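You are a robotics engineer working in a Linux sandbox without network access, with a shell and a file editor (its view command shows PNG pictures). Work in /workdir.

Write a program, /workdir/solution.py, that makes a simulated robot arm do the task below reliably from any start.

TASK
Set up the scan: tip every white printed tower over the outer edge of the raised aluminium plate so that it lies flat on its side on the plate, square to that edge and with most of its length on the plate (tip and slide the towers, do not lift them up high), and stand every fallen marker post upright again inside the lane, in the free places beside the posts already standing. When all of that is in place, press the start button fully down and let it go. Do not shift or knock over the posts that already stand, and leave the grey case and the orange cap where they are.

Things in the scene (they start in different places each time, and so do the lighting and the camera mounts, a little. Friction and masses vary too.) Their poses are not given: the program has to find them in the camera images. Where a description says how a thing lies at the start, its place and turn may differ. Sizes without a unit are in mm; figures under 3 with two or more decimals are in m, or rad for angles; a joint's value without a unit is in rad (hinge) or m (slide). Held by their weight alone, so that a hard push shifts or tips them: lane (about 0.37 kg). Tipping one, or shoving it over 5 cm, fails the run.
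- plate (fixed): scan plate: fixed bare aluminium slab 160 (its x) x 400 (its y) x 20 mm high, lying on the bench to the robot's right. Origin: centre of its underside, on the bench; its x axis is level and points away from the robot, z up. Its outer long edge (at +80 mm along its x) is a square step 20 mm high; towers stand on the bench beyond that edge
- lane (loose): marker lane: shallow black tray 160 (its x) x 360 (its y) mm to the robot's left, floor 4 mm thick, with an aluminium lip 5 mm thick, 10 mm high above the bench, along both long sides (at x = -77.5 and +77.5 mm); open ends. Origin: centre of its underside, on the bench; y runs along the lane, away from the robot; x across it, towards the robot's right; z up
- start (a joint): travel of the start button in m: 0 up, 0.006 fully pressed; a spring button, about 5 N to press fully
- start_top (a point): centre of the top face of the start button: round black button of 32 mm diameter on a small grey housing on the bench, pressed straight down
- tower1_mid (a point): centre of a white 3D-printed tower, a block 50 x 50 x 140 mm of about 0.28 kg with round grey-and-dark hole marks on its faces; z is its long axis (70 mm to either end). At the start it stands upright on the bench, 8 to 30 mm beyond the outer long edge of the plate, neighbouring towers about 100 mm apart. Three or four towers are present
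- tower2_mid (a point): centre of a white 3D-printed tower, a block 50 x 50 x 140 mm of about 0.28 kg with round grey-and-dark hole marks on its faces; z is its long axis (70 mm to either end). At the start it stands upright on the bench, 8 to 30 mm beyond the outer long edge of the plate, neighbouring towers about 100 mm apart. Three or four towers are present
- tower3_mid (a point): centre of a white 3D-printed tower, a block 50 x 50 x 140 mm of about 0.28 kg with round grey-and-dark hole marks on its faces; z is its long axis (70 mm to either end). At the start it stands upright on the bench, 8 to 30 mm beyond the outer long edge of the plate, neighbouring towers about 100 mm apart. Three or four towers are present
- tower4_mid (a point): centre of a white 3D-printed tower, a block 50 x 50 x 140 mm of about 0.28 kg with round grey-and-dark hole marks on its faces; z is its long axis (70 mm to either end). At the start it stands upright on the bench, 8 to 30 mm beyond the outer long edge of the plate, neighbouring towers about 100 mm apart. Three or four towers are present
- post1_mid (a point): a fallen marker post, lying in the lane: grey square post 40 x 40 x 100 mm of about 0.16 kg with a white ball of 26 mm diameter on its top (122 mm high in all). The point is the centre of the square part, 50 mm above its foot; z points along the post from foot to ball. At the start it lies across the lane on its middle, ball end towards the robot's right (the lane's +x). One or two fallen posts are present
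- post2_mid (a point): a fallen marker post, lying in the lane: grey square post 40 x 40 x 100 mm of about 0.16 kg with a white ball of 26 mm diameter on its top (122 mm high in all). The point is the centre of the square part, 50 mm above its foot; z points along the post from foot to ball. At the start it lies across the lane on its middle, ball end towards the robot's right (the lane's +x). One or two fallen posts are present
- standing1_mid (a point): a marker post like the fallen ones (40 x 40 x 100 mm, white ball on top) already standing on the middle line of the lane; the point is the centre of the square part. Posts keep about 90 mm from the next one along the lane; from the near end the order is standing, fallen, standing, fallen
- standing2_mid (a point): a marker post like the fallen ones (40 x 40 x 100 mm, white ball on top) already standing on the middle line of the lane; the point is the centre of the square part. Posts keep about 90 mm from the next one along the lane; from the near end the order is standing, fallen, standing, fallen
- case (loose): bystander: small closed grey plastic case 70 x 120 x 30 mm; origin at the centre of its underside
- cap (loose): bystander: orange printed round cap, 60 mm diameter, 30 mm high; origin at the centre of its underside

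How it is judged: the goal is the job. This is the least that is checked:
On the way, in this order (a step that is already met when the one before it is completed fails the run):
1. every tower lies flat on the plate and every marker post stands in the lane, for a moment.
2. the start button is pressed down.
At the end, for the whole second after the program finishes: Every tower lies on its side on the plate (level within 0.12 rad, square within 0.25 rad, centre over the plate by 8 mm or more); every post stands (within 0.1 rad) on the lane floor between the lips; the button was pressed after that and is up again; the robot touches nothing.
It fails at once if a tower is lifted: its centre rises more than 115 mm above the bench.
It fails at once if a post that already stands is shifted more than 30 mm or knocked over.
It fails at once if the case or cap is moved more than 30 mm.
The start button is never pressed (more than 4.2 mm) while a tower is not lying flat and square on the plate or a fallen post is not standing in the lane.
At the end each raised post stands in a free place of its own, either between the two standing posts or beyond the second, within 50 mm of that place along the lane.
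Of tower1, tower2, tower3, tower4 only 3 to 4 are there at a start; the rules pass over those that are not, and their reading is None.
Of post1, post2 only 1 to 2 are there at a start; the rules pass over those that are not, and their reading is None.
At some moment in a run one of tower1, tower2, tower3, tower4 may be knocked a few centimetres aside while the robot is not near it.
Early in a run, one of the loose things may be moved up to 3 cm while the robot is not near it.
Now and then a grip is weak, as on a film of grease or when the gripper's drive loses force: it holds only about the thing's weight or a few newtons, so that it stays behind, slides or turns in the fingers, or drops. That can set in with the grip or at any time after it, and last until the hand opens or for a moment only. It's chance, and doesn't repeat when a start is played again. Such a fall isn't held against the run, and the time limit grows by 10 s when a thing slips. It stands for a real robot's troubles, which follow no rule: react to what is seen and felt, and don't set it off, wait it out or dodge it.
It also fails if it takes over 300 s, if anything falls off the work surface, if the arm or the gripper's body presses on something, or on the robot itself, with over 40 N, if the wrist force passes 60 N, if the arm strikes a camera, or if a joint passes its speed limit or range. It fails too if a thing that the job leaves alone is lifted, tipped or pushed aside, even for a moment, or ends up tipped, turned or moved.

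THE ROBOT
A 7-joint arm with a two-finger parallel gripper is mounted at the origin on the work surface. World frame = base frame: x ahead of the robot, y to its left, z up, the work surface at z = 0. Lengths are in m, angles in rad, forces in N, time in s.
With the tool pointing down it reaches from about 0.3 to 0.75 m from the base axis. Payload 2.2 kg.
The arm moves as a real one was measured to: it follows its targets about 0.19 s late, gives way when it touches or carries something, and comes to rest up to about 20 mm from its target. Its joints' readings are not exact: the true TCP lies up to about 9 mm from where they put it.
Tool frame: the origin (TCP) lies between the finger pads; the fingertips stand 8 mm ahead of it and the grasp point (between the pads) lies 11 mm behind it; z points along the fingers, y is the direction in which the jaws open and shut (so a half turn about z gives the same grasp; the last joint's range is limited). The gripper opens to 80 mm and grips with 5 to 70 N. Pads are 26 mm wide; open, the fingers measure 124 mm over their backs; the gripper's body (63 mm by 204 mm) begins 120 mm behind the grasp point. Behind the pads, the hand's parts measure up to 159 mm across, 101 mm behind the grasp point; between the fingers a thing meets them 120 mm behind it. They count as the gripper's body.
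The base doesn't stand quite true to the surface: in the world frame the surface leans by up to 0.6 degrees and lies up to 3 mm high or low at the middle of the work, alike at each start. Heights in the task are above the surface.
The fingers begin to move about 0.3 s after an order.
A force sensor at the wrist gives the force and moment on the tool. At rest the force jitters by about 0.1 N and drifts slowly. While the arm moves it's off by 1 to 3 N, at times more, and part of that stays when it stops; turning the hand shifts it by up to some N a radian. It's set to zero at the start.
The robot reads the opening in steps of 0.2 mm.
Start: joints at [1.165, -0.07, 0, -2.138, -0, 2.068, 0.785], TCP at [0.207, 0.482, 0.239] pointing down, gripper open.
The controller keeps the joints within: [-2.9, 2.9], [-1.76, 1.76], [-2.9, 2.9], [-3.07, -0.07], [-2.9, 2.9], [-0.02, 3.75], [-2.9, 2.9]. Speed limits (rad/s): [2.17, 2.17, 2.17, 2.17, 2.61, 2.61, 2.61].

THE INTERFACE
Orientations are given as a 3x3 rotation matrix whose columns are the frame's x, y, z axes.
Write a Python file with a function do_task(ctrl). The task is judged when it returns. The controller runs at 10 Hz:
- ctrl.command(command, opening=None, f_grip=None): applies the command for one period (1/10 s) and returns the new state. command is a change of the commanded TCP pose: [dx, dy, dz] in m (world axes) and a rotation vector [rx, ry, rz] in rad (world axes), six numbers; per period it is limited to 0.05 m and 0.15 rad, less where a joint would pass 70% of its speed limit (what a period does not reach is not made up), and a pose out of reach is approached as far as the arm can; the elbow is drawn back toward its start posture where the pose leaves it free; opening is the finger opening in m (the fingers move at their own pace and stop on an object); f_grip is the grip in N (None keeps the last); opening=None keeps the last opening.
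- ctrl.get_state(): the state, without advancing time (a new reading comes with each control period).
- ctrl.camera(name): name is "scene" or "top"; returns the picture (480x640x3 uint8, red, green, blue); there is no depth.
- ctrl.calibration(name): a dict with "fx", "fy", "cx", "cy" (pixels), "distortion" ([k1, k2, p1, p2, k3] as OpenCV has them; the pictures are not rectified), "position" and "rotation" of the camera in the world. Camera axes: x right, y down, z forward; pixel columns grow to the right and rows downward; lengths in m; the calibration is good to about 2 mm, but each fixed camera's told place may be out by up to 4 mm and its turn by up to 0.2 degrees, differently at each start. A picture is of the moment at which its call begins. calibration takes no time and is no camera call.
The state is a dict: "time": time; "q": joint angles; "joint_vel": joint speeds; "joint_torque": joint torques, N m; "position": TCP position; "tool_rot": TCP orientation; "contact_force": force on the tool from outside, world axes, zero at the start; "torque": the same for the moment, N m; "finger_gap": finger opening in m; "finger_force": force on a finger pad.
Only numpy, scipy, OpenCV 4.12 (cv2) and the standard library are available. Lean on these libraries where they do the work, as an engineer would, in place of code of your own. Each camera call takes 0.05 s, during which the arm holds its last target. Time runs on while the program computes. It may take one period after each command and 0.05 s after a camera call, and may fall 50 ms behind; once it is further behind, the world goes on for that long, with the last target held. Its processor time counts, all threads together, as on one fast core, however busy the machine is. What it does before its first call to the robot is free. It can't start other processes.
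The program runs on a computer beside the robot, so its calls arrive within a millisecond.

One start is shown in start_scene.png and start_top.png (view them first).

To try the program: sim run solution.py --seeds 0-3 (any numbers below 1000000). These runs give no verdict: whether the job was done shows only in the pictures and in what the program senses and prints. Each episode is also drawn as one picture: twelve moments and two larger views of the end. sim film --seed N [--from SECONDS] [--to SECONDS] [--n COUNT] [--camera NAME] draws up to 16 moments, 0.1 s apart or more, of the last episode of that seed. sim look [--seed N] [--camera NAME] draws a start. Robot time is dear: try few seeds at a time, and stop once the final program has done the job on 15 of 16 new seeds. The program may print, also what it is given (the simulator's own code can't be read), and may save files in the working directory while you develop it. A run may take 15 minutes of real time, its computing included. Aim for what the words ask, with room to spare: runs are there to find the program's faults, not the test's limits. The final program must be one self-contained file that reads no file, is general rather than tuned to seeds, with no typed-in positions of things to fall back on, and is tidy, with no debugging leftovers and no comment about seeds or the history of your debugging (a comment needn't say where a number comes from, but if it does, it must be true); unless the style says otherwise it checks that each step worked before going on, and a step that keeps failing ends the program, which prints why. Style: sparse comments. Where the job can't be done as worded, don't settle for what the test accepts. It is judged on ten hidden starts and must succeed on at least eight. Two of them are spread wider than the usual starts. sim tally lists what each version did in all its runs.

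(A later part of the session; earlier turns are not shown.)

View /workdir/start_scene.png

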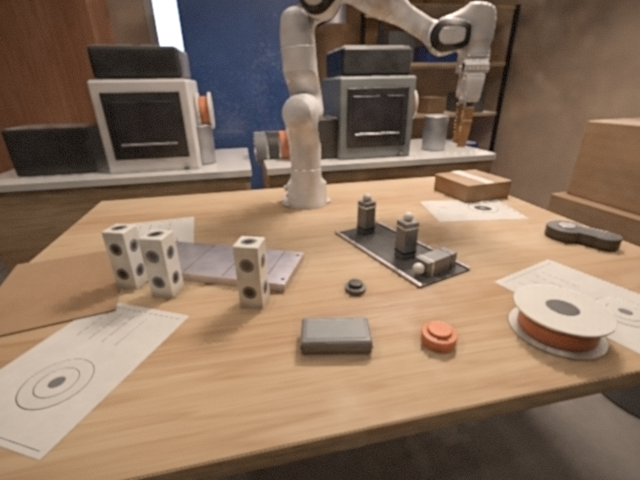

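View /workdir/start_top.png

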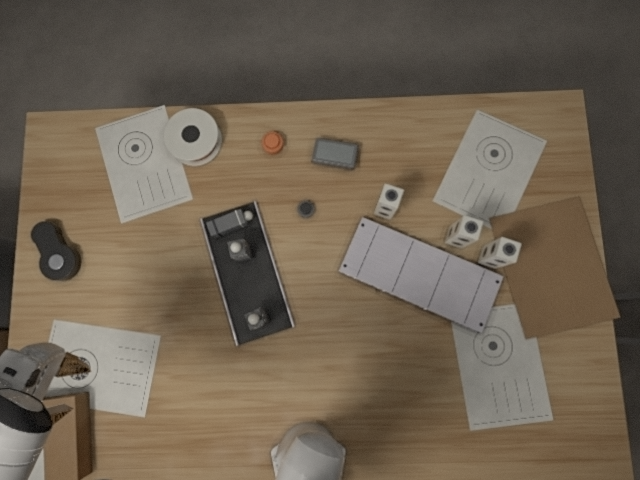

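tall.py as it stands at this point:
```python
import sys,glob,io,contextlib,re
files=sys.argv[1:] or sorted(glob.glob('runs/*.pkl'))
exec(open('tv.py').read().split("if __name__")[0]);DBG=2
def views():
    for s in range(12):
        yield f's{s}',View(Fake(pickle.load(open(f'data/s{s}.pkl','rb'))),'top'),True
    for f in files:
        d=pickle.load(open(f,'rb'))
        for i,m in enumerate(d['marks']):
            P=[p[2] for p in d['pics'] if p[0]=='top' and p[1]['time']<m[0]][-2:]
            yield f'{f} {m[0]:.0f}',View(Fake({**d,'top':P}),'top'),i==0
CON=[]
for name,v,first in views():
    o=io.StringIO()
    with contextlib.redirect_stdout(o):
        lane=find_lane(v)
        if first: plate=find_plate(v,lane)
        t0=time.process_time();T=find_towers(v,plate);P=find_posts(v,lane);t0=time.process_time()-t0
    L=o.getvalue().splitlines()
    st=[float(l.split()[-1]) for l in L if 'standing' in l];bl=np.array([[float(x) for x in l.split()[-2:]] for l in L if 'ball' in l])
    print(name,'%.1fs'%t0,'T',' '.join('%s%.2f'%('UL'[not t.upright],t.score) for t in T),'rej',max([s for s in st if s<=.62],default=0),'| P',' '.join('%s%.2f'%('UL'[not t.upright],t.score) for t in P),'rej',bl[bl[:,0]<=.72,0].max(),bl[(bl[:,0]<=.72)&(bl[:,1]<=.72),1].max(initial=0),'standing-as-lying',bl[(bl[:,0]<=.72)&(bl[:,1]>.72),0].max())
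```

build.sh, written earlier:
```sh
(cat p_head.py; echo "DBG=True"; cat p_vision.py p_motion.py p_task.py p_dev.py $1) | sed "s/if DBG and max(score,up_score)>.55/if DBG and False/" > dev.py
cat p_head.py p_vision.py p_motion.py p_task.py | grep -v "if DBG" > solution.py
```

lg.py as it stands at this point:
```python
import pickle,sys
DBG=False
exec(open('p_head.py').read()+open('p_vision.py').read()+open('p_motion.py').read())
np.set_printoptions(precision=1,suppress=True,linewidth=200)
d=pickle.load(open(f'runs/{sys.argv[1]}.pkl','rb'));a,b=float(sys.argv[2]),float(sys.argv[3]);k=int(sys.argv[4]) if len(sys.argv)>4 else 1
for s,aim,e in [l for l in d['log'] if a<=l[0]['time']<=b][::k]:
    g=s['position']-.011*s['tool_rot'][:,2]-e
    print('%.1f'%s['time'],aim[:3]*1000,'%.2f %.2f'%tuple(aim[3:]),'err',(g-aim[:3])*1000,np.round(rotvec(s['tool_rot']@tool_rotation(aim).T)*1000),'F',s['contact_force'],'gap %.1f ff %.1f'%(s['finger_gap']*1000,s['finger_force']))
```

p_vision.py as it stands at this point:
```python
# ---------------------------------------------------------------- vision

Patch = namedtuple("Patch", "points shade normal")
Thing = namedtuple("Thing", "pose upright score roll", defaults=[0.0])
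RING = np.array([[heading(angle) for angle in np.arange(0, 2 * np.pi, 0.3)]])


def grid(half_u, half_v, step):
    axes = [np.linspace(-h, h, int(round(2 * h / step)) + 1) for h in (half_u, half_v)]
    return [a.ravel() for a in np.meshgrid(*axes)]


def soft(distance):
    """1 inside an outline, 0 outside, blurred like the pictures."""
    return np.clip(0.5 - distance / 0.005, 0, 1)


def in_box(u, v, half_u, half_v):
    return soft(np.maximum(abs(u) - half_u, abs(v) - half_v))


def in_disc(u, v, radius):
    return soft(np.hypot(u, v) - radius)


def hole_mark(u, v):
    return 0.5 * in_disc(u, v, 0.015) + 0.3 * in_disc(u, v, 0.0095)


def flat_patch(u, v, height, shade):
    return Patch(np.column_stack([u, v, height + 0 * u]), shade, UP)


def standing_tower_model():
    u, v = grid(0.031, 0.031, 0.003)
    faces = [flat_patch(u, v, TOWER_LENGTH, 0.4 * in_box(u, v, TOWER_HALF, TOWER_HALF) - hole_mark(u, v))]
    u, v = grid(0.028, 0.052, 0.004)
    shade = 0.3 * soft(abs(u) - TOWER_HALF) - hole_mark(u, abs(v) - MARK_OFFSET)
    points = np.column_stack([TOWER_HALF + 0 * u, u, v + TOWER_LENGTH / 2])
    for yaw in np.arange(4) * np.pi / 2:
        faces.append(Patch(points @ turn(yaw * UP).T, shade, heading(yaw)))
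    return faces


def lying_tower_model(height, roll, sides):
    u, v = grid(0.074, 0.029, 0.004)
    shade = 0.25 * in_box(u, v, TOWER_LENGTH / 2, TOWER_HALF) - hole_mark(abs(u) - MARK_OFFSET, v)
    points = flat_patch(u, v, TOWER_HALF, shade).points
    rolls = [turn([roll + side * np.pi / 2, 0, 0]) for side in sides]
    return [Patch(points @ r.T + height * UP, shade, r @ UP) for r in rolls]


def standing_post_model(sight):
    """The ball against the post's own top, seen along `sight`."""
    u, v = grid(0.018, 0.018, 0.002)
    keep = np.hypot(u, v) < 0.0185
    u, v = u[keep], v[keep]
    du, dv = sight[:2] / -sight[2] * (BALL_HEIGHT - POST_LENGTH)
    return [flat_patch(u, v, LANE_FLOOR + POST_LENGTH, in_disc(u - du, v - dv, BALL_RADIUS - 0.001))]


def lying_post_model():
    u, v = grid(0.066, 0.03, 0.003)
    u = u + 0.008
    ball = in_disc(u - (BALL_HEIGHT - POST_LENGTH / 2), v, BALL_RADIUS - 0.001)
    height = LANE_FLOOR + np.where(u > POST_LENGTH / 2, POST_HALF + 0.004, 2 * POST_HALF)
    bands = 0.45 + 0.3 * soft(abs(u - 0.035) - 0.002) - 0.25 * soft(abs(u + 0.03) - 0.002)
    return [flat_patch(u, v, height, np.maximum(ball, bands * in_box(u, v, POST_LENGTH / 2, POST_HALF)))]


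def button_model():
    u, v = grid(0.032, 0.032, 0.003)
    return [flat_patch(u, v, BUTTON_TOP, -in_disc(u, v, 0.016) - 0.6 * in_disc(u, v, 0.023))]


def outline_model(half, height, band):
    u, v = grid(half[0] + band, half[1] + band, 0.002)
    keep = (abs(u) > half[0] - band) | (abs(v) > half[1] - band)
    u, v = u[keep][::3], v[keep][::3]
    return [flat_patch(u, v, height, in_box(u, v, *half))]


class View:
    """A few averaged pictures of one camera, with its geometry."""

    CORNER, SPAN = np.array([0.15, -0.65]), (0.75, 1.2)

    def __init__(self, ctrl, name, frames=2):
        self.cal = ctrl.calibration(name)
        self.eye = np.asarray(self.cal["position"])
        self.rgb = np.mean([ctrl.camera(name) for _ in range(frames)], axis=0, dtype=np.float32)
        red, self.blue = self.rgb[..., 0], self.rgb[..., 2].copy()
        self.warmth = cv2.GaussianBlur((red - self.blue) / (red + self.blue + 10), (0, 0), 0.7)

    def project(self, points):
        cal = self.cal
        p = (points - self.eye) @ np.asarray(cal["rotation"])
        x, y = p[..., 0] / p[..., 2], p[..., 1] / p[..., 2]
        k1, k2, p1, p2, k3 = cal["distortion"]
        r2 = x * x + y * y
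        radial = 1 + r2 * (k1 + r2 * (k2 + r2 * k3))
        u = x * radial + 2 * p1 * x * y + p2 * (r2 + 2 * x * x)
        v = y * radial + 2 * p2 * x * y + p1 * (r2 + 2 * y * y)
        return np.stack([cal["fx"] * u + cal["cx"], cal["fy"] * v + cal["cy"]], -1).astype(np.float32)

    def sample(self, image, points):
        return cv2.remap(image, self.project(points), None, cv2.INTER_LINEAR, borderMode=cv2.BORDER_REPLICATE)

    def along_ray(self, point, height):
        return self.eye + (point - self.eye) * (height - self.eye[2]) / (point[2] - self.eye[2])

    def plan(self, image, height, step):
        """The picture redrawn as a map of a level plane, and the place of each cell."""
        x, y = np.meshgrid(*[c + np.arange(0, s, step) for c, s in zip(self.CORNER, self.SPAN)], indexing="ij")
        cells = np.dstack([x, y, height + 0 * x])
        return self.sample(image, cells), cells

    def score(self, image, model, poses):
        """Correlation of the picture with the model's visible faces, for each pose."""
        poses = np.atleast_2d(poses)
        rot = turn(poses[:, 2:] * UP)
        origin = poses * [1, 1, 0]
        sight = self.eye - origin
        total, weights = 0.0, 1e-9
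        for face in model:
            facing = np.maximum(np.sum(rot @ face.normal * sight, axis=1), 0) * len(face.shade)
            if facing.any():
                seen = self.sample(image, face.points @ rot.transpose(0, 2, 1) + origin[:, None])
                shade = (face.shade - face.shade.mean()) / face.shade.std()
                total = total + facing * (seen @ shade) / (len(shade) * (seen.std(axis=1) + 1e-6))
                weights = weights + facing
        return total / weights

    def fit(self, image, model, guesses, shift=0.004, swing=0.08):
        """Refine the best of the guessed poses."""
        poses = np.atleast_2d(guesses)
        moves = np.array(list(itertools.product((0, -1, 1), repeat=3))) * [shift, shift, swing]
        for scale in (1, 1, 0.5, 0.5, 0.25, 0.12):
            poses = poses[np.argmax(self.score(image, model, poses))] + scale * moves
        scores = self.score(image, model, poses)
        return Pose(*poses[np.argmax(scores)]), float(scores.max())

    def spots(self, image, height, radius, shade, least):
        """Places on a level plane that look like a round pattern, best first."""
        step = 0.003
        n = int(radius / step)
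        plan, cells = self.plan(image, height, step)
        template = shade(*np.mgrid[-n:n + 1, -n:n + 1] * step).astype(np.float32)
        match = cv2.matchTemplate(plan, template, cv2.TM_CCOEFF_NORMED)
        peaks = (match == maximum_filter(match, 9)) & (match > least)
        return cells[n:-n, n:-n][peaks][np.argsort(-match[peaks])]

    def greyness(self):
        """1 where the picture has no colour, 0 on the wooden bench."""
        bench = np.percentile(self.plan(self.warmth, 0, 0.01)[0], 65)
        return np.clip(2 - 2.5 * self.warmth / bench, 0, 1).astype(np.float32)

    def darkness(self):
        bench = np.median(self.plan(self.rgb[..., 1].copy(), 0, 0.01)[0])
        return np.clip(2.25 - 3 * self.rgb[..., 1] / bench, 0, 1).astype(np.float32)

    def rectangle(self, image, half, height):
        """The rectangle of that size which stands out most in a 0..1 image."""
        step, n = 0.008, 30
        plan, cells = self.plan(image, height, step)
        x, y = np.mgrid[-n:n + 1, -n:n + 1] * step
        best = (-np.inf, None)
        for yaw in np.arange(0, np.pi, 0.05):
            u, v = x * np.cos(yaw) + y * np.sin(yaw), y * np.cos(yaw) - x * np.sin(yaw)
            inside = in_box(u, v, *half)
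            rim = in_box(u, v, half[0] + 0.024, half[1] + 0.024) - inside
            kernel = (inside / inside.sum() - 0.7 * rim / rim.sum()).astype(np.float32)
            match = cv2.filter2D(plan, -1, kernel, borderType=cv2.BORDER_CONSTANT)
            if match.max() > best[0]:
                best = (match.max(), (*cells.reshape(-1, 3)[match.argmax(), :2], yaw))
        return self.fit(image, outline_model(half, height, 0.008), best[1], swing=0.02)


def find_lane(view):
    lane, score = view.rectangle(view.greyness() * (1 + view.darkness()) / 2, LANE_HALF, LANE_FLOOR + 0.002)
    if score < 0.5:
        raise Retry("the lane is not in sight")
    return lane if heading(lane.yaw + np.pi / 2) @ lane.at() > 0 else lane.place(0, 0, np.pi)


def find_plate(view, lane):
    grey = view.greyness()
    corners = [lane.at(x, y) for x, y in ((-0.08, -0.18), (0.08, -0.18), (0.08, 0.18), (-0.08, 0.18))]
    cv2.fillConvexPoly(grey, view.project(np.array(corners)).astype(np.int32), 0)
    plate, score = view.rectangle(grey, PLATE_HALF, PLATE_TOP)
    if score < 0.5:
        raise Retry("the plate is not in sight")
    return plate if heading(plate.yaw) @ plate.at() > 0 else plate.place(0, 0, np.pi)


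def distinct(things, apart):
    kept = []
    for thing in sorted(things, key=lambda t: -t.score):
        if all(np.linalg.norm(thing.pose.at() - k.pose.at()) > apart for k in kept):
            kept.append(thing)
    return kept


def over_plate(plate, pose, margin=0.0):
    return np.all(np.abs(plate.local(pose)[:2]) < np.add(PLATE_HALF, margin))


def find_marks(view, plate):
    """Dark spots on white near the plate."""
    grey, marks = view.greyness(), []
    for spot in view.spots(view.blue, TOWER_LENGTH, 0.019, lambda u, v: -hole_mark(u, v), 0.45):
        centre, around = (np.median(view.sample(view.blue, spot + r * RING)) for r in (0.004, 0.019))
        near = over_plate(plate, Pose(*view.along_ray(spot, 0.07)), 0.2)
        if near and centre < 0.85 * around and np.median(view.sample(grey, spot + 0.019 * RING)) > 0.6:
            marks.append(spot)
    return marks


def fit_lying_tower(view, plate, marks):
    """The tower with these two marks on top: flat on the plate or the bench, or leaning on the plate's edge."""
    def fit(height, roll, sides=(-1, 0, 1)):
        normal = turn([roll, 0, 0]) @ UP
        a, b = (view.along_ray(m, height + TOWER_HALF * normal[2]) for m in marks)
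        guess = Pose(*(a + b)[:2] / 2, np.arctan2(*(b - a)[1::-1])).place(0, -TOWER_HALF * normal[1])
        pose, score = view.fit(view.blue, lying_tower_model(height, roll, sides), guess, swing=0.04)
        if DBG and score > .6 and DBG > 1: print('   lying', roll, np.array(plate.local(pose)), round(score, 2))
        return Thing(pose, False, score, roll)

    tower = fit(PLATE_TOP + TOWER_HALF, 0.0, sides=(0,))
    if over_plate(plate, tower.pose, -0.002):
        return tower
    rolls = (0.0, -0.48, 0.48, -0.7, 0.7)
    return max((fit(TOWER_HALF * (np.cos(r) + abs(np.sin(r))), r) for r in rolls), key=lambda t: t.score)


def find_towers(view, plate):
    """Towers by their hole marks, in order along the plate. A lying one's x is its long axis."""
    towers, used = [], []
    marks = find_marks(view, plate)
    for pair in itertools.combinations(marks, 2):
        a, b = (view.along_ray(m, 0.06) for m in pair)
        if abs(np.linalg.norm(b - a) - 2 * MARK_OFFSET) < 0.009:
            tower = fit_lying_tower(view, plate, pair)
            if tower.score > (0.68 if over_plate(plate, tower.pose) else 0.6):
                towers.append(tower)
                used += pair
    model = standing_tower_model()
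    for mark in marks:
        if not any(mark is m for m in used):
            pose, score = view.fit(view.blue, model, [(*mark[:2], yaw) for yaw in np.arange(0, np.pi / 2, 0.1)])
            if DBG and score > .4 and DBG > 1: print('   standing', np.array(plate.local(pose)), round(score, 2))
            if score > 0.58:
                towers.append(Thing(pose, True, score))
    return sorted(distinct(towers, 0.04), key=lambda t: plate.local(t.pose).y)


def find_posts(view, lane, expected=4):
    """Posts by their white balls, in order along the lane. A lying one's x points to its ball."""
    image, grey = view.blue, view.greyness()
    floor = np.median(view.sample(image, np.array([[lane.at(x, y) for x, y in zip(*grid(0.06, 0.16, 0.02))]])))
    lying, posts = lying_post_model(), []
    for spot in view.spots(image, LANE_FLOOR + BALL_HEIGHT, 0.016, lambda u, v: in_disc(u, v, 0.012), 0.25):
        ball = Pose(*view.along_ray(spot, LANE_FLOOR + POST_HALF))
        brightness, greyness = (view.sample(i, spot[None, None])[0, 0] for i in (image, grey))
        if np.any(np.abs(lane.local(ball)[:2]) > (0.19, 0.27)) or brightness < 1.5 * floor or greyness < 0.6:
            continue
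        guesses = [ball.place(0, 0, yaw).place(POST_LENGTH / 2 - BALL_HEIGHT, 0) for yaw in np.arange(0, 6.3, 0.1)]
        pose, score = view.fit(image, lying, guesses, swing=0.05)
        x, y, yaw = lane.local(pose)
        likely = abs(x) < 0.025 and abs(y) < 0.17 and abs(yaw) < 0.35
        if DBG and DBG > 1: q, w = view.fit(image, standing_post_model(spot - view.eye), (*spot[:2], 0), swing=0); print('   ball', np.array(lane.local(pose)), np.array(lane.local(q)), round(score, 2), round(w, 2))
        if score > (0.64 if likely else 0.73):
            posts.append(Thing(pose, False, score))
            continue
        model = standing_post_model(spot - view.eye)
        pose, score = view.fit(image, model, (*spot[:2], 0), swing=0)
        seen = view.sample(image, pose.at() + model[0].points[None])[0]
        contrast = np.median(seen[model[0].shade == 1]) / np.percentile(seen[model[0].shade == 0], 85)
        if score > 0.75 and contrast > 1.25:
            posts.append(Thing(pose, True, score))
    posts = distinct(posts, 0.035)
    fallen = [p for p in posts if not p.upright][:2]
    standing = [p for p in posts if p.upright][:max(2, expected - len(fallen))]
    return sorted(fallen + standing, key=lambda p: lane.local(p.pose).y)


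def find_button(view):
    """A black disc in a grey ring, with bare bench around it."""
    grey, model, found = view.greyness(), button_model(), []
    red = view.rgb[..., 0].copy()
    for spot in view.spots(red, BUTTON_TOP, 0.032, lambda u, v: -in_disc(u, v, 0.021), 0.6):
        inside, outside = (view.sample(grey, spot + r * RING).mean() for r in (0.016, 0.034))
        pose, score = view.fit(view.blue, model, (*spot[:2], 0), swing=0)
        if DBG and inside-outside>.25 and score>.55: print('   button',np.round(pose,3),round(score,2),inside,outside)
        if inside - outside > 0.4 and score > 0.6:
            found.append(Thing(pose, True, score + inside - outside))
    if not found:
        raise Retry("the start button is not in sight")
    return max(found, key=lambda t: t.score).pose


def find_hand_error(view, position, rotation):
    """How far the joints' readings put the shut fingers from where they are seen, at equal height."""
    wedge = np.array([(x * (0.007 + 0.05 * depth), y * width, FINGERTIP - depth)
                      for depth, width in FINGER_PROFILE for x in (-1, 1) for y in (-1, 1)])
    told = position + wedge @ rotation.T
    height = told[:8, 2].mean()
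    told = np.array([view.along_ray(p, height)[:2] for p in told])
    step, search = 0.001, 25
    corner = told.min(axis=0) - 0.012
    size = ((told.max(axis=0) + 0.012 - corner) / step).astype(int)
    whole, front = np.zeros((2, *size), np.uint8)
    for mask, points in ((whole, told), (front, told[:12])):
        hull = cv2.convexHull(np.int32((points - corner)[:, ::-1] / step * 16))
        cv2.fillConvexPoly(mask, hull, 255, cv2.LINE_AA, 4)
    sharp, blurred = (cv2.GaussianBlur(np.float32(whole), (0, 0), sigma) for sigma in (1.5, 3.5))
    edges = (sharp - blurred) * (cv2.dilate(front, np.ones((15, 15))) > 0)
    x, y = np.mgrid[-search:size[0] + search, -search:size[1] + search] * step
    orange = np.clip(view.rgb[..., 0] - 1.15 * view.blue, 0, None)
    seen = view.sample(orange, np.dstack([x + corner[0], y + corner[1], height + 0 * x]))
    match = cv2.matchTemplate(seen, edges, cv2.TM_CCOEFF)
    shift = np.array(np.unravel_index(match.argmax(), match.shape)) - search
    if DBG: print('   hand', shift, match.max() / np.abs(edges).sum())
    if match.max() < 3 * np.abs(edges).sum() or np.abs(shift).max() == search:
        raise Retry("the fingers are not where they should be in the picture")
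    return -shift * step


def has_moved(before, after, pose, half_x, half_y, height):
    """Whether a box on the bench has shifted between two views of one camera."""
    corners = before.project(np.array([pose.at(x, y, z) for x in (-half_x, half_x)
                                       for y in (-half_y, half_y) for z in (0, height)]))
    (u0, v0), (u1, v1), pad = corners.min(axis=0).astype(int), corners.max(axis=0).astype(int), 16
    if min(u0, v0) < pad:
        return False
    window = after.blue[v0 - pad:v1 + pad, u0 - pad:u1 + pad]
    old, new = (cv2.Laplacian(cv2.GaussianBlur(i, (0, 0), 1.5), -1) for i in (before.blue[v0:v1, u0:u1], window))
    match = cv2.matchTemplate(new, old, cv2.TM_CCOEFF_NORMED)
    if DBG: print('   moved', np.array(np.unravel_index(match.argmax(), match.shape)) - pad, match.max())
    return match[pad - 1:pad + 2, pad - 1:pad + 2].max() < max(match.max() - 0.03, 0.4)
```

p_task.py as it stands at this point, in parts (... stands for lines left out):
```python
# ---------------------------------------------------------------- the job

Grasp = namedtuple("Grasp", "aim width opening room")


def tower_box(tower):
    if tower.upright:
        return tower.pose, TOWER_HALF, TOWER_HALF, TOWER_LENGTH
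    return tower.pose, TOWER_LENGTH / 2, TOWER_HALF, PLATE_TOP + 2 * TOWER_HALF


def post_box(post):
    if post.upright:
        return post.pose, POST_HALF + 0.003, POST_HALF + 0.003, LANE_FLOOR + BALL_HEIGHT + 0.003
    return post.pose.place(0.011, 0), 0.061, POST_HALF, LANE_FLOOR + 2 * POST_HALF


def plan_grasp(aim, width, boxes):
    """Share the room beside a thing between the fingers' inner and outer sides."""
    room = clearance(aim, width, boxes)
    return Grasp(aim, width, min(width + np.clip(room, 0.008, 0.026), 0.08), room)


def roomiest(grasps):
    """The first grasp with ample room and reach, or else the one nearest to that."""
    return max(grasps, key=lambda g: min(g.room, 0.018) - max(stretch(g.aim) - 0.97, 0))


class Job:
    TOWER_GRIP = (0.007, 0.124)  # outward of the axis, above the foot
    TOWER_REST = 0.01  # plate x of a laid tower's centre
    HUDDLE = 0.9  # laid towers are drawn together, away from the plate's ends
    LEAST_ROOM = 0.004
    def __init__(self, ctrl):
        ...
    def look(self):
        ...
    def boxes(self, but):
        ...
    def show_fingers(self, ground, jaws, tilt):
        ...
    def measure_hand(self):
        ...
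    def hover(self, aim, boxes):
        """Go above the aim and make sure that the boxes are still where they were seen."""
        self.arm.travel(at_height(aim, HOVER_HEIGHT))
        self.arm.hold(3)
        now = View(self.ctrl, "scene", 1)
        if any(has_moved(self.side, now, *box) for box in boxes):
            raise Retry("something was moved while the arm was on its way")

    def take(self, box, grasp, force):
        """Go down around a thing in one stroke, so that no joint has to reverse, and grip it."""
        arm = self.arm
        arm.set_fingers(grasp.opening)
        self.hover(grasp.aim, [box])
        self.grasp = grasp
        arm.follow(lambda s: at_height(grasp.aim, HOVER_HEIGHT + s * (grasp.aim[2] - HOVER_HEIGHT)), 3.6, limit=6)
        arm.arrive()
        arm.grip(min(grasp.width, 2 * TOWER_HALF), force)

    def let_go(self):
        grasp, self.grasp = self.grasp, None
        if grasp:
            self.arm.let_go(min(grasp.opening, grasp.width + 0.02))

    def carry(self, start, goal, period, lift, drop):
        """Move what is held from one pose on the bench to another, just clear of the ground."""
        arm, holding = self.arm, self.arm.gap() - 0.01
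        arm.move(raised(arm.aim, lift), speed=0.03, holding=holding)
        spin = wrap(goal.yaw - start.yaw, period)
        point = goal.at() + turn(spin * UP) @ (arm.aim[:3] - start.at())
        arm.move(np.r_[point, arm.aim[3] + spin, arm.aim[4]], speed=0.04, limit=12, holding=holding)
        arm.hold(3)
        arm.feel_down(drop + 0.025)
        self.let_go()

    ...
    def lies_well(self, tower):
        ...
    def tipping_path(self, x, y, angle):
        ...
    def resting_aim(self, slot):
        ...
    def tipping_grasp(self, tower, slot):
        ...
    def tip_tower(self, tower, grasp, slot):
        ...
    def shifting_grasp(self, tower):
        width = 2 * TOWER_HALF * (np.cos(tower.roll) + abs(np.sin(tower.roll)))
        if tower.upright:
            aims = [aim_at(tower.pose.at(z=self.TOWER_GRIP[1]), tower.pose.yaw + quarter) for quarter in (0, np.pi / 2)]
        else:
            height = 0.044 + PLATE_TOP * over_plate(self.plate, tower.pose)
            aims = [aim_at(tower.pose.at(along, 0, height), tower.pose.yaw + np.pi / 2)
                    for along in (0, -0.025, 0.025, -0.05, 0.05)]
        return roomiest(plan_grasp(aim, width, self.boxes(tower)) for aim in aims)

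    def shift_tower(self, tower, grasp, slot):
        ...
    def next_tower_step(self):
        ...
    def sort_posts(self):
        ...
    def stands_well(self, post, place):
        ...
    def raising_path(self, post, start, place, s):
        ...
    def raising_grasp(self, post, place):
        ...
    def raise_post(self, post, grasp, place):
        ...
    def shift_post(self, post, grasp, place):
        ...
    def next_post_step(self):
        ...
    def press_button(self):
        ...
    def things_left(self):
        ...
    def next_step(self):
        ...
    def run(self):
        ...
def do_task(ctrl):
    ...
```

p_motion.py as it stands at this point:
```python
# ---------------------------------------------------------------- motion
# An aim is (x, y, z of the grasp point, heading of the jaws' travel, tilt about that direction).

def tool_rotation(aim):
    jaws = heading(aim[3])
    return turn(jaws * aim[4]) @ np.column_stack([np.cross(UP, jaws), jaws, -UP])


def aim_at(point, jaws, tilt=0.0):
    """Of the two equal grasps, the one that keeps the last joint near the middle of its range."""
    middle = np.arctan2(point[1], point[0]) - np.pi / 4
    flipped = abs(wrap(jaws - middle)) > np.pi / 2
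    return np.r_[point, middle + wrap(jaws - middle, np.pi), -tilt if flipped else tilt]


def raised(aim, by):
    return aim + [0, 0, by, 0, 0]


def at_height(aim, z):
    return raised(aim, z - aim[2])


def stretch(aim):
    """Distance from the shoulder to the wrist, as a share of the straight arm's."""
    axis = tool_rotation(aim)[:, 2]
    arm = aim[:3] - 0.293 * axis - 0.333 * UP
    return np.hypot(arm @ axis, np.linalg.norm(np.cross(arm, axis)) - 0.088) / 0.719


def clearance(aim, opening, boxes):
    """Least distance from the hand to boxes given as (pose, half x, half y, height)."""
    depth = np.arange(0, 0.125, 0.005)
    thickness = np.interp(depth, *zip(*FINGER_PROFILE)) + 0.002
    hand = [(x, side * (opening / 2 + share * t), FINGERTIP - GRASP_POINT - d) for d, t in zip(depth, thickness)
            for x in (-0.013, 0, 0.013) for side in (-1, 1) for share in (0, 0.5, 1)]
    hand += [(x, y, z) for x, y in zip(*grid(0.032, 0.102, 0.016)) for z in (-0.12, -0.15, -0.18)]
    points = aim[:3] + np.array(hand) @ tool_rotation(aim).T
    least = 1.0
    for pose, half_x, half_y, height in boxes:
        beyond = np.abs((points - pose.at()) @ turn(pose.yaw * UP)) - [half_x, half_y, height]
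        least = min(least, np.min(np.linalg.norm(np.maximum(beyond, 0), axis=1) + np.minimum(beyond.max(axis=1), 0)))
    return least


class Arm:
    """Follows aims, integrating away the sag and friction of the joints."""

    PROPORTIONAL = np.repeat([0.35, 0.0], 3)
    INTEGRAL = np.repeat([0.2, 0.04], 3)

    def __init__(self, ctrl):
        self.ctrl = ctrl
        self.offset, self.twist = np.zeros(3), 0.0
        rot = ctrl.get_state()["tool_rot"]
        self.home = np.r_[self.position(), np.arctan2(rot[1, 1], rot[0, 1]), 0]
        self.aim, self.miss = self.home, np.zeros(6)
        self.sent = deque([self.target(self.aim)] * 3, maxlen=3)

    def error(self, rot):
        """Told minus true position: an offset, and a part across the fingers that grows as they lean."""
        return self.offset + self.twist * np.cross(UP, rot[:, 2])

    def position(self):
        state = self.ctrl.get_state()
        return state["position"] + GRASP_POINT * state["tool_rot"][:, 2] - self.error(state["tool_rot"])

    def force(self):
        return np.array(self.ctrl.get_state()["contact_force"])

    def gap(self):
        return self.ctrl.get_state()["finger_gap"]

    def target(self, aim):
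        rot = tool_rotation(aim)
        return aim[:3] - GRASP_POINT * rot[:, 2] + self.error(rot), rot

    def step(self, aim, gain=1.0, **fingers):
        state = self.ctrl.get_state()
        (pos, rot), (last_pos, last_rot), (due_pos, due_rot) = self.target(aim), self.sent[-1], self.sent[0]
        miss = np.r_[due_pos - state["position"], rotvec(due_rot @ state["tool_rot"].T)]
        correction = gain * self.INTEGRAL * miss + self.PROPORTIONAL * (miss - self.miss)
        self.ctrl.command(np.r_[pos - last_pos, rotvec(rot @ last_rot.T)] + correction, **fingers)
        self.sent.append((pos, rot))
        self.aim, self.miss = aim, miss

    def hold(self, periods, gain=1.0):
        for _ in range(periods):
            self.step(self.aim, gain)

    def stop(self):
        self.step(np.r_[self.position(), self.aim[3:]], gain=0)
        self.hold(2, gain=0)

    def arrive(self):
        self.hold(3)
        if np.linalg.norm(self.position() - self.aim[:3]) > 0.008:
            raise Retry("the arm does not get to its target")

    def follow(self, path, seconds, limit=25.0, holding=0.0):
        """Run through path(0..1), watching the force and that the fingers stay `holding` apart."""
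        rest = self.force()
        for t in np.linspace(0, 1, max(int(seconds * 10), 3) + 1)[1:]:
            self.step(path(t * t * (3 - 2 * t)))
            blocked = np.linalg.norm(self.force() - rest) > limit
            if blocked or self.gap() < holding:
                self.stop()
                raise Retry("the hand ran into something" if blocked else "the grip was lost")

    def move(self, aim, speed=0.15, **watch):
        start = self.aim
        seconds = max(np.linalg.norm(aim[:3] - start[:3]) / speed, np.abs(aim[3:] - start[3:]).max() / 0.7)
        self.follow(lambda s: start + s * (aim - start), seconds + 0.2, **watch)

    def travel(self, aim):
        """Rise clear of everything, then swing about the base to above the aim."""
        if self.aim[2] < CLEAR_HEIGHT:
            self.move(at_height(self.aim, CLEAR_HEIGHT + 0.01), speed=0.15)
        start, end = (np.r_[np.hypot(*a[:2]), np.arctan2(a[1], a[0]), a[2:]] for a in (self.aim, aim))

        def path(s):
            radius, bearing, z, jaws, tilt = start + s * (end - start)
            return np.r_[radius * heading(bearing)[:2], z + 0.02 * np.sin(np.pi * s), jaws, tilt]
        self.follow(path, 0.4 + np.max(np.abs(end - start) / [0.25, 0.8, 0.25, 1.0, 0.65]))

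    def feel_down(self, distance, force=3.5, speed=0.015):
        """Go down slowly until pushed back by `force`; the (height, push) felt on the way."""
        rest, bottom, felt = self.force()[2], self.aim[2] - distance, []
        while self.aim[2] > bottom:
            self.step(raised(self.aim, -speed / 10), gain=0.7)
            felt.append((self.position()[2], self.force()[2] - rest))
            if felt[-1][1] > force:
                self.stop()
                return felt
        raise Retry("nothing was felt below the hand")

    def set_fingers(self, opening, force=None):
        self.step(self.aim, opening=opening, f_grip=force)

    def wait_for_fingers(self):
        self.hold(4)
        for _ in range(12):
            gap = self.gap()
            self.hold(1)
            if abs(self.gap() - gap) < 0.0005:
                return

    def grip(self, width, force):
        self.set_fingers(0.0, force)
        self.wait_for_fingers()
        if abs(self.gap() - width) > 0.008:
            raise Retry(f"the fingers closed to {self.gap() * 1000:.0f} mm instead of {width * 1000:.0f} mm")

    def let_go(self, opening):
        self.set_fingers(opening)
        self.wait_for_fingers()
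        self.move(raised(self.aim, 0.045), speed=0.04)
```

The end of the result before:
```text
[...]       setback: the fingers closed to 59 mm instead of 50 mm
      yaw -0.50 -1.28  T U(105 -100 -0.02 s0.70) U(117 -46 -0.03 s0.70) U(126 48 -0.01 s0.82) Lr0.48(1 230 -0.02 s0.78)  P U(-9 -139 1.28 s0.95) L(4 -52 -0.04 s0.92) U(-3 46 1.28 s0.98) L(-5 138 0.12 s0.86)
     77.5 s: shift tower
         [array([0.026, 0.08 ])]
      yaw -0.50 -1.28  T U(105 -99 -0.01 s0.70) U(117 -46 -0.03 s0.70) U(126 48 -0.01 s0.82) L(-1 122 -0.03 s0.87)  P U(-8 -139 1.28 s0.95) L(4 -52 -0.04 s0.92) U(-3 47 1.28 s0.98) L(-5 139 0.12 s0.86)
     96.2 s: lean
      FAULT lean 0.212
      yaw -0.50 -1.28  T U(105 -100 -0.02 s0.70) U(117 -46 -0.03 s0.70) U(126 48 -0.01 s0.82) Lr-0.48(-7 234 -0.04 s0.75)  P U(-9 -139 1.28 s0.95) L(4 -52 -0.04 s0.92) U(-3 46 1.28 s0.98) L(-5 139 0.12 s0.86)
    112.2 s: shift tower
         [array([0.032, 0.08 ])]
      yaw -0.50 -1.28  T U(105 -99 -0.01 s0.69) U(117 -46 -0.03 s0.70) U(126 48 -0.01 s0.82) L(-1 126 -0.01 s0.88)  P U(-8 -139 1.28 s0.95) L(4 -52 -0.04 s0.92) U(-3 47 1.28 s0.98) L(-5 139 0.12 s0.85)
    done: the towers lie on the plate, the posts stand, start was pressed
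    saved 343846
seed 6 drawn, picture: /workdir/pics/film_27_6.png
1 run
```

```bash
cd /workdir; python3 - <<'E'
s=open('p_vision.py').read()
a=s.index("def find_towers");b=s.index("def find_posts")
s=s[:a]+'''def find_towers(view, plate):
    """Towers by their hole marks, in order along the plate. A lying one's x is its long axis."""
    marks, model, readings = find_marks(view, plate), standing_tower_model(), []
    for pair in itertools.combinations(marks, 2):
        a, b = (view.along_ray(m, 0.06) for m in pair)
        if abs(np.linalg.norm(b - a) - 2 * MARK_OFFSET) < 0.009:
            readings.append((fit_lying_tower(view, plate, pair), pair))
    for mark in marks:
        guesses = [(*mark[:2], yaw) for yaw in np.arange(0, np.pi / 2, 0.1)]
        if view.score(view.blue, model, guesses).max() > 0.35:
            pose, score = view.fit(view.blue, model, guesses)
            if DBG and score > .4 and DBG > 1: print('   standing', np.array(plate.local(pose)), round(score, 2))
            readings.append((Thing(pose, True, score), [mark]))
    towers, outlines = [], []
    for tower, own in sorted(readings, key=lambda reading: -reading[0].score):
        taken = any(cv2.pointPolygonTest(o, view.project(m).tolist(), False) > 0 for o in outlines for m in own)
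        if not taken and tower.score > (0.58 if tower.upright else 0.65):
            towers.append(tower)
            outlines.append(cv2.convexHull(view.project(box_corners(*tower_box(tower)))))
    return sorted(distinct(towers, 0.04)[:4], key=lambda t: plate.local(t.pose).y)


'''+s[b:]
a=s.index("    corners = before.project(");b=s.index("    (u0, v0), (u1, v1), pad")
s=s[:a]+"    corners = before.project(box_corners(*box))\n"+s[b:]
s=s.replace("def has_moved(before, after, pose, half_x, half_y, height)","def has_moved(before, after, box)")
t=open('p_task.py').read()
a=t.index("def tower_box");b=t.index("def plan_grasp")
boxes=t[a:b];t=t[:a]+t[b:]
s=s.replace("def grid(",boxes+'''def box_corners(pose, half_x, half_y, height):
    return np.array([pose.at(x, y, z) for x in (-half_x, half_x) for y in (-half_y, half_y) for z in (0, height)])


def grid(''',1)
s=s.replace('''    corners = [lane.at(x, y) for x, y in ((-0.08, -0.18), (0.08, -0.18), (0.08, 0.18), (-0.08, 0.18))]
    cv2.fillConvexPoly(grey, view.project(np.array(corners)).astype(np.int32), 0)
''','''    cv2.fillConvexPoly(grey, cv2.convexHull(np.int32(view.project(box_corners(lane, *LANE_HALF, 0.01)))), 0)
''')
open('p_vision.py','w').write(s)
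t=t.replace("now, *box)","now, box)")
t=t.replace('"aim width opening room"','"aim width bulk opening room"')
a=t.index("def plan_grasp");b=t.index("def roomiest")
t=t[:a]+'''def plan_grasp(aim, width, boxes, roll=0.0):
    """Share the room beside a thing between the fingers' inner and outer sides."""
    bulk = width * (np.cos(roll) + abs(np.sin(roll)))
    room = clearance(aim, bulk, boxes)
    return Grasp(aim, width, bulk, min(bulk + np.clip(room, 0.008, 0.026), 0.08), room)


'''+t[b:]
t=t.replace("        width = 2 * TOWER_HALF * (np.cos(tower.roll) + abs(np.sin(tower.roll)))\n","").replace("plan_grasp(aim, width, self.boxes(tower)) for","plan_grasp(aim, 2 * TOWER_HALF, self.boxes(tower), tower.roll) for")
t=t.replace("        arm.grip(min(grasp.width, 2 * TOWER_HALF), force)\n","""        arm.set_fingers(0.0, force)
        arm.wait_for_fingers()
        if not grasp.width - 0.008 < arm.gap() < grasp.bulk + 0.008:
            raise Retry(f"the fingers closed to {arm.gap() * 1000:.0f} mm instead of {grasp.width * 1000:.0f} mm")
""")
t=t.replace("self.arm, self.arm.gap() - 0.01","self.arm, self.grasp.width - 0.01").replace("grasp.width + 0.02))","grasp.bulk + 0.02))")
open('p_task.py','w').write(t)
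s=open('p_motion.py').read()
a=s.index("    def grip(");b=s.index("    def let_go(")
open('p_motion.py','w').write(s[:a]+s[b:])
E
python3 tall.py | sed 's/rej.*|/|/; s/rej.*//' > tall.out; awk '{print $0}' tall.out | grep -o "[UL]0\.[0-9]*\||" | tr '\n' ' ' >/dev/null; cat tall.out | cut -c1-100 | awk 'NR%2==1'; grep -c . tall.out; grep "L0.6\|U0.[56]" tall.out
```

```text
s0 0.9s T U0.79 U0.79 U0.78 U0.80 | P U0.97 U0.93 L0.91 
s2 0.9s T U0.75 U0.81 U0.83 U0.88 | P U0.90 L0.85 U0.88 L0.80 
s4 0.5s T U0.80 U0.76 U0.77 | P U0.96 U0.96 L0.93 
s6 0.9s T U0.74 U0.75 U0.82 U0.83 | P U0.94 L0.92 U0.98 L0.86 
s8 0.9s T U0.80 U0.78 U0.82 U0.78 | P U0.94 L0.94 U0.97 L0.85 
s10 1.2s T U0.84 U0.81 U0.81 U0.78 | P U0.96 L0.95 U0.96 L0.91 
runs/306891.pkl 1 0.9s T U0.82 U0.82 U0.80 | P U0.95 L0.94 U0.96 L0.91 
runs/306891.pkl 31 0.8s T U0.81 U0.81 L0.85 | P U0.95 L0.94 U0.97 L0.91 
runs/306891.pkl 69 0.8s T L0.86 L0.90 L0.84 | P U0.96 L0.94 U0.97 L0.92 
runs/306891.pkl 93 0.7s T L0.84 L0.90 L0.86 | P U0.95 U0.96 U0.97 L0.92 
runs/306891.pkl 123 0.6s T L0.85 L0.90 L0.85 | P U0.95 U0.96 U0.97 U0.96 
runs/314957.pkl 14 0.8s T U0.79 U0.78 U0.79 U0.80 | P U0.92 L0.92 U0.91 L0.88 
runs/314957.pkl 51 0.9s T U0.75 L0.83 U0.81 L0.83 | P U0.92 L0.92 U0.90 L0.88 
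runs/314957.pkl 90 0.8s T L0.84 L0.82 L0.84 L0.82 | P U0.92 L0.92 U0.90 L0.88 
runs/314957.pkl 112 0.7s T L0.84 L0.82 L0.83 L0.82 | P U0.93 L0.92 U0.90 L0.88 
runs/314957.pkl 149 0.7s T L0.84 L0.82 L0.83 L0.82 | P U0.92 U0.92 U0.90 U0.92 
runs/315794.pkl 1 0.9s T U0.81 U0.80 U0.83 U0.83 | P U0.95 L0.92 U0.94 L0.91 
runs/315794.pkl 35 0.9s T U0.80 U0.80 U0.84 L0.86 | P U0.96 L0.91 U0.93 L0.91 
runs/315794.pkl 68 0.9s T U0.80 U0.79 U0.80 L0.76 | P U0.96 L0.92 U0.94 L0.91 
runs/315794.pkl 106 0.8s T L0.86 U0.81 U0.80 L0.86 | P U0.96 L0.91 U0.94 L0.91 
runs/315794.pkl 140 0.8s T L0.86 U0.81 L0.85 L0.86 | P U0.95 L0.91 U0.93 L0.91 
runs/315794.pkl 175 0.8s T L0.86 L0.86 L0.85 L0.86 | P U0.96 L0.81 U0.94 L0.91 
runs/315794.pkl 210 0.6s T L0.86 L0.86 L0.85 L0.86 | P U0.96 U0.94 U0.94 L0.84 
runs/315794.pkl 240 0.6s T L0.86 L0.86 L0.85 L0.86 | P U0.96 U0.94 U0.94 U0.94 
runs/316571.pkl 13 0.8s T U0.74 U0.82 U0.83 U0.88 | P U0.90 L0.84 U0.88 L0.79 
runs/316571.pkl 47 0.7s T U0.74 U0.82 L0.88 L0.88 | P U0.90 L0.84 U0.88 L0.80 
runs/316571.pkl 83 0.9s T L0.85 L0.87 L0.88 L0.86 | P U0.90 L0.84 U0.88 L0.80 
runs/316571.pkl 106 0.7s T L0.85 L0.87 L0.88 L0.86 | P U0.90 U0.90 U0.88 L0.80 
runs/316571.pkl 124 0.7s T L0.85 L0.87 L0.88 L0.86 | P U0.89 U0.90 U0.88 U0.85 
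runs/316571.pkl 125 0.7s T L0.85 L0.87 L0.88 L0.87 | P U0.90 U0.91 U0.88 U0.85 
runs/329835.pkl 13 0.6s T U0.74 U0.81 U0.85 U0.90 | P U0.91 L0.91 U0.90 L0.79 
runs/329835.pkl 47 0.7s T U0.75 U0.80 L0.86 L0.73 | P U0.92 L0.91 U0.90 L0.79 
runs/329835.pkl 82 0.6s T L0.86 L0.85 L0.86 L0.73 | P U0.91 L0.91 U0.90 L0.79 
runs/329835.pkl 104 0.5s T L0.86 L0.85 L0.83 L0.85 | P U0.91 L0.91 U0.90 L0.79 
runs/329835.pkl 139 0.5s T L0.85 L0.85 L0.83 L0.85 | P U0.91 U0.92 U0.90 U0.89 
runs/343846.pkl 1 0.7s T U0.74 U0.75 U0.81 U0.83 | P U0.94 L0.92 U0.98 L0.86 
runs/343846.pkl 35 0.8s T U0.70 U0.70 U0.82 L0.88 | P U0.95 L0.92 U0.98 L0.85 
runs/343846.pkl 64 1.0s T U0.69 U0.70 U0.82 L0.77 | P U0.95 L0.92 U0.98 L0.86 
runs/343846.pkl 96 0.8s T U0.70 U0.70 U0.82 L0.87 | P U0.95 L0.92 U0.98 L0.86 
runs/343846.pkl 131 0.8s T U0.69 U0.70 U0.82 L0.88 | P U0.95 L0.92 U0.98 L0.85 
79
runs/343846.pkl 51 1.0s T U0.69 U0.70 U0.82 L0.77 | P U0.95 L0.92 U0.98 L0.86 
runs/343846.pkl 64 1.0s T U0.69 U0.70 U0.82 L0.77 | P U0.95 L0.92 U0.98 L0.86 
runs/343846.pkl 131 0.8s T U0.69 U0.70 U0.82 L0.88 | P U0.95 L0.92 U0.98 L0.85
```

```bash
cd /workdir; cat > go.sh <<'E'
sim run dev.py --seeds $1 2>&1 | tee -a all.log | grep -v "moved \[0 0\] 0.[89]\|^ *\[\]$\|  hand \[\|  button \[\|drawn" | sed 's/ s0\./ ./g; s/  *yaw [-0-9.]* [-0-9.]* //; s/  peaks.*limit)://' | cut -c1-210
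E
sh build.sh; sh go.sh 6,12,13,14; sim tally
```

```text
seed 6: ran (160.47 s, 7.57 s of it while the program computed)
 {'wrist_N': 13.58, 'joint_speed': 0.76}
  printed:
 T U(116 -145 0.05 .74) U(116 -52 -0.02 .75) U(126 48 -0.01 .81) U(128 152 0.14 .83)  P U(-9 -139 1.28 .94) L(4 -52 -0.04 .92) U(-3 46 1.28 .98) L(-5 139 0.12 .86)
      1.3 s: measure hand
    hand error [0.0071 0.0001 0.0032] 0.007088834849833955 -0.010795867988290783
 T U(116 -145 0.04 .74) U(116 -52 -0.02 .75) U(126 48 -0.01 .82) U(128 152 0.14 .83)  P U(-9 -139 1.28 .95) L(4 -52 -0.04 .92) U(-3 47 1.28 .98) L(-5 139 0.12 .85)
     16.5 s: tip tower
         [array([0.032, 0.076])]
 T U(105 -100 -0.02 .70) U(117 -46 -0.03 .70) U(126 48 -0.01 .82) L(6 138 -0.02 .88)  P U(-9 -139 1.27 .95) L(4 -52 -0.04 .92) U(-3 47 1.27 .98) L(-5 139 0.12 .85)
     35.4 s: tip tower
         [array([0.022, 0.072])]
 T U(105 -99 -0.01 .70) U(117 -46 -0.04 .70) L(8 47 -0.01 .83) L(6 138 -0.02 .88)  P U(-8 -139 1.28 .95) L(4 -52 -0.04 .92) U(-3 47 1.28 .98) L(-5 139 0.12 .85)
     54.4 s: shift tower
         [array([0.014, 0.064])]
 T U(127 -149 -0.03 .76) U(117 -47 -0.04 .75) L(8 47 -0.01 .83) L(6 138 -0.02 .88)  P U(-8 -139 1.28 .95) L(4 -52 -0.04 .92) U(-3 47 1.28 .98) L(-5 139 0.12 .85)
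     71.2 s: tip tower
         [array([0.029, 0.076])]
 T U(127 -149 -0.03 .76) L(10 -42 -0.01 .80) L(8 47 -0.01 .84) L(6 138 -0.02 .88)  P U(-9 -138 1.27 .95) L(4 -52 -0.04 .92) U(-3 47 1.27 .98) L(-5 139 0.12 .85)
     90.4 s: tip tower
         [array([0.076, 0.076])]
 T L(9 -131 0.01 .82) L(9 -42 -0.01 .80) L(8 47 -0.01 .84) L(6 138 -0.02 .88)  P U(-9 -138 1.27 .95) L(4 -51 -0.04 .92) U(-3 47 1.27 .98) L(-5 140 0.12 .85)
    110.1 s: raise post
         [array([0.019, 0.066])]
        place -45.5459065146116 aim [0.4962 0.1442 0.025  0.2551 0.9599] 0.6877875251479819 0.6569958083171523
    set down after 0.014076839948470157
 T L(9 -131 0.00 .82) L(9 -42 -0.01 .81) L(8 47 -0.01 .83) L(6 138 -0.02 .88)  P U(-9 -138 1.27 .95) U(13 -48 1.27 .97) U(-4 47 1.27 .98) L(-5 139 0.12 .86)
    128.6 s: raise post
         [array([0.018, 0.066])]
        place 136.58834027460736 aim [0.6834 0.2024 0.025  0.4181 0.7854] 0.9567413721926525 0.9149961752444203
    set down after 0.013213684196962505
 T L(9 -131 0.00 .82) L(10 -42 -0.00 .81) L(8 48 -0.01 .84) L(6 138 -0.02 .89)  P U(-9 -142 1.28 .94) U(13 -51 1.28 .97) U(-3 44 1.28 .98) U(9 136 1.28 .97)
    147.2 s: press button
    button bottom -0.0063573850735354 travel 0.005766861324769758 [0.6495 0.0245 0.    ]
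 T L(9 -131 0.00 .82) L(9 -42 -0.01 .80) L(8 47 -0.01 .84) L(6 138 -0.02 .88)  P U(-9 -142 1.28 .95) U(13 -51 1.28 .97) U(-4 43 1.28 .98) U(9 136 1.28 .97)
    done: the towers lie on the plate, the posts stand, start was pressed
    saved 343846
seed 12: ran (62.48 s, 7.13 s of it while the program computed)
 {'wrist_N': 7.54, 'joint_speed': 0.71}
  printed:
 T U(117 -152 -0.01 .76) U(123 -45 -0.09 .83) U(127 55 0.11 .87) U(117 154 0.08 .88)  P U(-1 -138 1.34 .97) L(-5 -39 0.01 .88) U(8 42 1.34 .96) L(-2 136 0.06 .92)
      1.4 s: measure hand
    hand error [ 0.0047 -0.0028  0.0035] 0.0067243346756487915 -0.009610533048809634
 T U(117 -152 -0.01 .76) U(123 -45 -0.09 .83) U(127 55 0.11 .87) U(117 154 0.08 .88)  P U(-1 -137 1.34 .97) L(-5 -39 0.01 .88) U(8 43 1.34 .96) L(-2 137 0.06 .92)
     16.7 s: tip tower
         [array([0.028, 0.076])]
 T U(117 -152 -0.01 .76) U(181 0 -0.22 .67) U(127 55 0.10 .81) L(10 135 -0.02 .81)  P U(-1 -138 1.33 .97) L(-5 -39 0.01 .88) U(8 42 1.33 .96) L(-2 136 0.06 .92)
     35.6 s: tip tower
         [array([0.085, 0.076])]
 T U(181 0 -0.22 .67) U(127 55 0.10 .81) L(10 135 -0.02 .81)  P U(-1 -138 1.34 .97) L(-5 -39 0.01 .88) U(8 42 1.34 .96) L(-2 136 0.06 .92)
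      setback: 3 towers and 4 posts are in sight
 T U(181 0 -0.22 .67) U(127 55 0.10 .81) L(10 135 -0.02 .81)  P U(-1 -137 1.34 .97) L(-5 -39 0.01 .88) U(8 43 1.34 .96) L(-2 137 0.06 .92)
      setback: 3 towers and 4 posts are in sight
 T U(181 0 -0.22 .67) U(127 55 0.10 .81) L(10 135 -0.02 .81)  P U(-1 -138 1.34 .97) L(-5 -39 0.01 .88) U(8 42 1.34 .96) L(-2 136 0.06 .92)
      setback: 3 towers and 4 posts are in sight
 T U(181 0 -0.22 .67) U(127 55 0.10 .81) L(10 135 -0.02 .81)  P U(-1 -137 1.34 .97) L(-5 -39 0.01 .88) U(8 43 1.34 .97) L(-2 137 0.06 .92)
      setback: 3 towers and 4 posts are in sight
 T U(181 0 -0.22 .67) U(127 55 0.10 .81) L(10 135 -0.02 .81)  P U(-1 -138 1.34 .97) L(-5 -39 0.01 .88) U(8 42 1.34 .96) L(-2 136 0.06 .92)
      setback: 3 towers and 4 posts are in sight
 T U(181 0 -0.22 .67) U(127 55 0.10 .81) L(10 135 -0.02 .81)  P U(-1 -138 1.34 .97) L(-5 -39 0.01 .88) U(8 42 1.34 .96) L(-2 136 0.06 .92)
      setback: 3 towers and 4 posts are in sight
    gave up: six tries brought no progress: 3 towers and 4 posts are in sight
    saved 326484
seed 13: ran (142.95 s, 6.45 s of it while the program computed)
 {'wrist_N': 14.87, 'joint_speed': 0.77}
  printed:
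 T U(116 -150 -0.02 .75) U(120 54 -0.05 .80) U(128 156 -0.02 .84)  P U(9 -137 1.38 .91) L(2 -40 0.13 .80) U(2 49 1.38 .89) L(-1 135 0.02 .91)
      1.2 s: measure hand
    hand error [ 0.0008 -0.0033  0.0039] 0.007345141585926508 -0.008976958191735798
 T U(116 -150 -0.02 .75) U(120 54 -0.04 .80) U(128 156 -0.02 .85)  P U(9 -137 1.38 .91) L(2 -40 0.13 .80) U(2 49 1.38 .89) L(-1 135 0.02 .91)
     16.5 s: tip tower
         [array([0.031, 0.076])]
 T U(116 -150 -0.02 .75) U(120 54 -0.03 .78) L(6 136 -0.02 .87)  P U(9 -137 1.39 .91) L(2 -40 0.13 .80) U(1 49 1.39 .89) L(-1 135 0.02 .91)
     35.9 s: tip tower
         [array([0.058, 0.076])]
 T U(117 -97 0.39 .78) L(9 45 -0.03 .86) L(6 136 -0.02 .87)  P U(8 -136 1.38 .90) L(2 -40 0.13 .81) U(2 49 1.38 .89) L(-1 135 0.02 .91)
     55.1 s: shift tower
         [array([0.098, 0.076])]
 T U(116 -45 -0.07 .75) L(9 45 -0.03 .86) L(6 136 -0.03 .87)  P U(8 -136 1.38 .91) L(2 -40 0.13 .80) U(2 49 1.38 .89) L(-1 135 0.02 .91)
     72.4 s: tip tower
         [array([0.059, 0.076])]
 T L(9 -44 -0.02 .86) L(9 45 -0.03 .86) L(6 136 -0.03 .87)  P U(8 -136 1.38 .90) L(2 -40 0.13 .81) U(2 49 1.38 .89) L(-1 135 0.02 .91)
     92.0 s: raise post
         [array([0.019, 0.065])]
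        place -43.91949401375163 aim [0.4851 0.2168 0.025  0.3176 1.1345] 0.7122428019462241 0.6941128757500855
    set down after 0.01517847422892582
 T L(10 -44 -0.02 .86) L(9 45 -0.03 .86) L(6 136 -0.02 .87)  P U(8 -136 1.38 .90) U(12 -44 1.38 .89) U(2 49 1.38 .89) L(-1 135 0.02 .91)
    110.8 s: raise post
         [array([0.018, 0.066])]
        place 138.5615457317834 aim [0.6508 0.2585 0.025  0.2051 0.9599] 0.8706308955122933 0.945826973123299
    set down after 0.01391515041653403
 T L(10 -44 -0.01 .86) L(9 45 -0.03 .86) L(6 136 -0.02 .87)  P U(8 -138 1.38 .90) U(11 -46 1.38 .89) U(1 47 1.38 .88) U(7 136 1.38 .93)
    129.5 s: press button
    button bottom -0.00726438753654416 travel 0.004666999014755861 [0.709  0.0805 0.    ]
 T L(10 -44 -0.02 .86) L(9 45 -0.03 .86) L(6 136 -0.02 .87)  P U(8 -138 1.38 .90) U(12 -46 1.38 .89) U(1 47 1.38 .89) U(7 136 1.38 .93)
    done: the towers lie on the plate, the posts stand, start was pressed
    saved 340175
seed 14: ran (106.64 s, 5.19 s of it while the program computed)
 {'wrist_N': 14.28, 'joint_speed': 0.71}
  printed:
 T U(127 -148 0.01 .85) U(120 -48 -0.07 .85) U(124 55 -0.05 .88)  P U(-6 -141 1.17 .95) L(2 -48 0.05 .92) U(11 47 1.17 .94)
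      1.4 s: measure hand
    hand error [ 0.0073 -0.0049  0.0029] 0.006717255280679322 -0.01058808273605869
 T U(127 -148 0.00 .85) U(120 -48 -0.07 .85) U(124 55 -0.05 .88)  P U(-5 -141 1.17 .95) L(2 -47 0.06 .92) U(11 48 1.17 .94)
     16.5 s: tip tower
         [array([0.031, 0.076])]
 T U(127 -148 0.00 .85) U(120 -48 -0.07 .86) L(10 45 -0.02 .90)  P U(-5 -140 1.17 .95) L(2 -47 0.06 .92) U(11 48 1.17 .93)
     35.2 s: tip tower
         [array([0.027, 0.076])]
 T U(127 -148 0.01 .87) L(11 -43 -0.01 .89) L(-28 63 -0.03 .84)  P U(-5 -141 1.17 .95) L(2 -47 0.06 .92) U(11 48 1.17 .94)
     54.4 s: tip tower
         [array([0.074, 0.076])]
 T L(8 -131 -0.01 .88) L(11 -43 -0.01 .89) L(-28 63 -0.03 .84)  P U(-5 -141 1.17 .95) L(2 -47 0.06 .92) U(11 48 1.17 .94)
     74.1 s: raise post
         [array([0.018, 0.066])]
        place -46.5271129302811 aim [0.4765 0.2052 0.025  0.4551 1.1345] 0.7492191879395764 0.6340103567297147
    set down after 0.012456796695870243
 T L(8 -131 -0.01 .88) L(11 -43 -0.00 .89) L(-28 63 -0.03 .85)  P U(-4 -141 1.17 .95) U(15 -49 1.17 .94) U(11 47 1.17 .94)
     92.8 s: press button
    button bottom -0.008785147069100302 travel 0.008305012933408712 [ 0.6915 -0.026   0.    ]
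 T L(8 -131 -0.01 .88) L(11 -43 -0.01 .89) L(-28 63 -0.03 .84)  P U(-5 -140 1.17 .95) U(15 -49 1.17 .94) U(11 47 1.17 .94)
    done: the towers lie on the plate, the posts stand, start was pressed
    saved 337296
4 run
versions 1-1: 2 runs
version 2, grab.py: 12 runs, on seeds 0-11; peak wrist force 0 N, highest fall 0 mm, largest shift of a thing to be left alone 0 mm
version 3, exp1.py: 2 runs, on seeds 0-1; peak wrist force 1 N, highest fall 0 mm, largest shift of a thing to be left alone 0 mm
version 4, dev.py: 1 runs, on seeds 1; peak wrist force 8 N, highest fall 0 mm, largest shift of a thing to be left alone 5 mm
version 5, dev.py: 1 runs, on seeds 1; peak wrist force 9 N, highest fall 0 mm, largest shift of a thing to be left alone 0 mm
version 6, dev.py: 1 runs, on seeds 1; peak wrist force 2 N, highest fall 1 mm, largest shift of a thing to be left alone 0 mm
version 7, dev.py: 2 runs, on seeds 2-3; peak wrist force 14 N, highest fall 2 mm, largest shift of a thing to be left alone 0 mm
version 8, dev.py: 2 runs, on seeds 1,9; peak wrist force 14 N, highest fall 0 mm, largest shift of a thing to be left alone 0 mm
version 9, dev.py: 1 runs, on seeds 5; peak wrist force 14 N, highest fall 4 mm, largest shift of a thing to be left alone 0 mm
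version 10, dev.py: 1 runs, on seeds 6; peak wrist force 0 N, highest fall 0 mm, largest shift of a thing to be left alone 0 mm
version 11, dev.py: 1 runs, on seeds 6; peak wrist force 8 N, highest fall 0 mm, largest shift of a thing to be left alone 0 mm
version 12, dev.py: 1 runs, on seeds 6; peak wrist force 7 N, highest fall 1 mm, largest shift of a thing to be left alone 0 mm
version 13, dev.py: 4 runs, on seeds 6,12-14; peak wrist force 15 N, highest fall 0 mm, largest shift of a thing to be left alone 0 mm
The program as it stands hasn't run.
```

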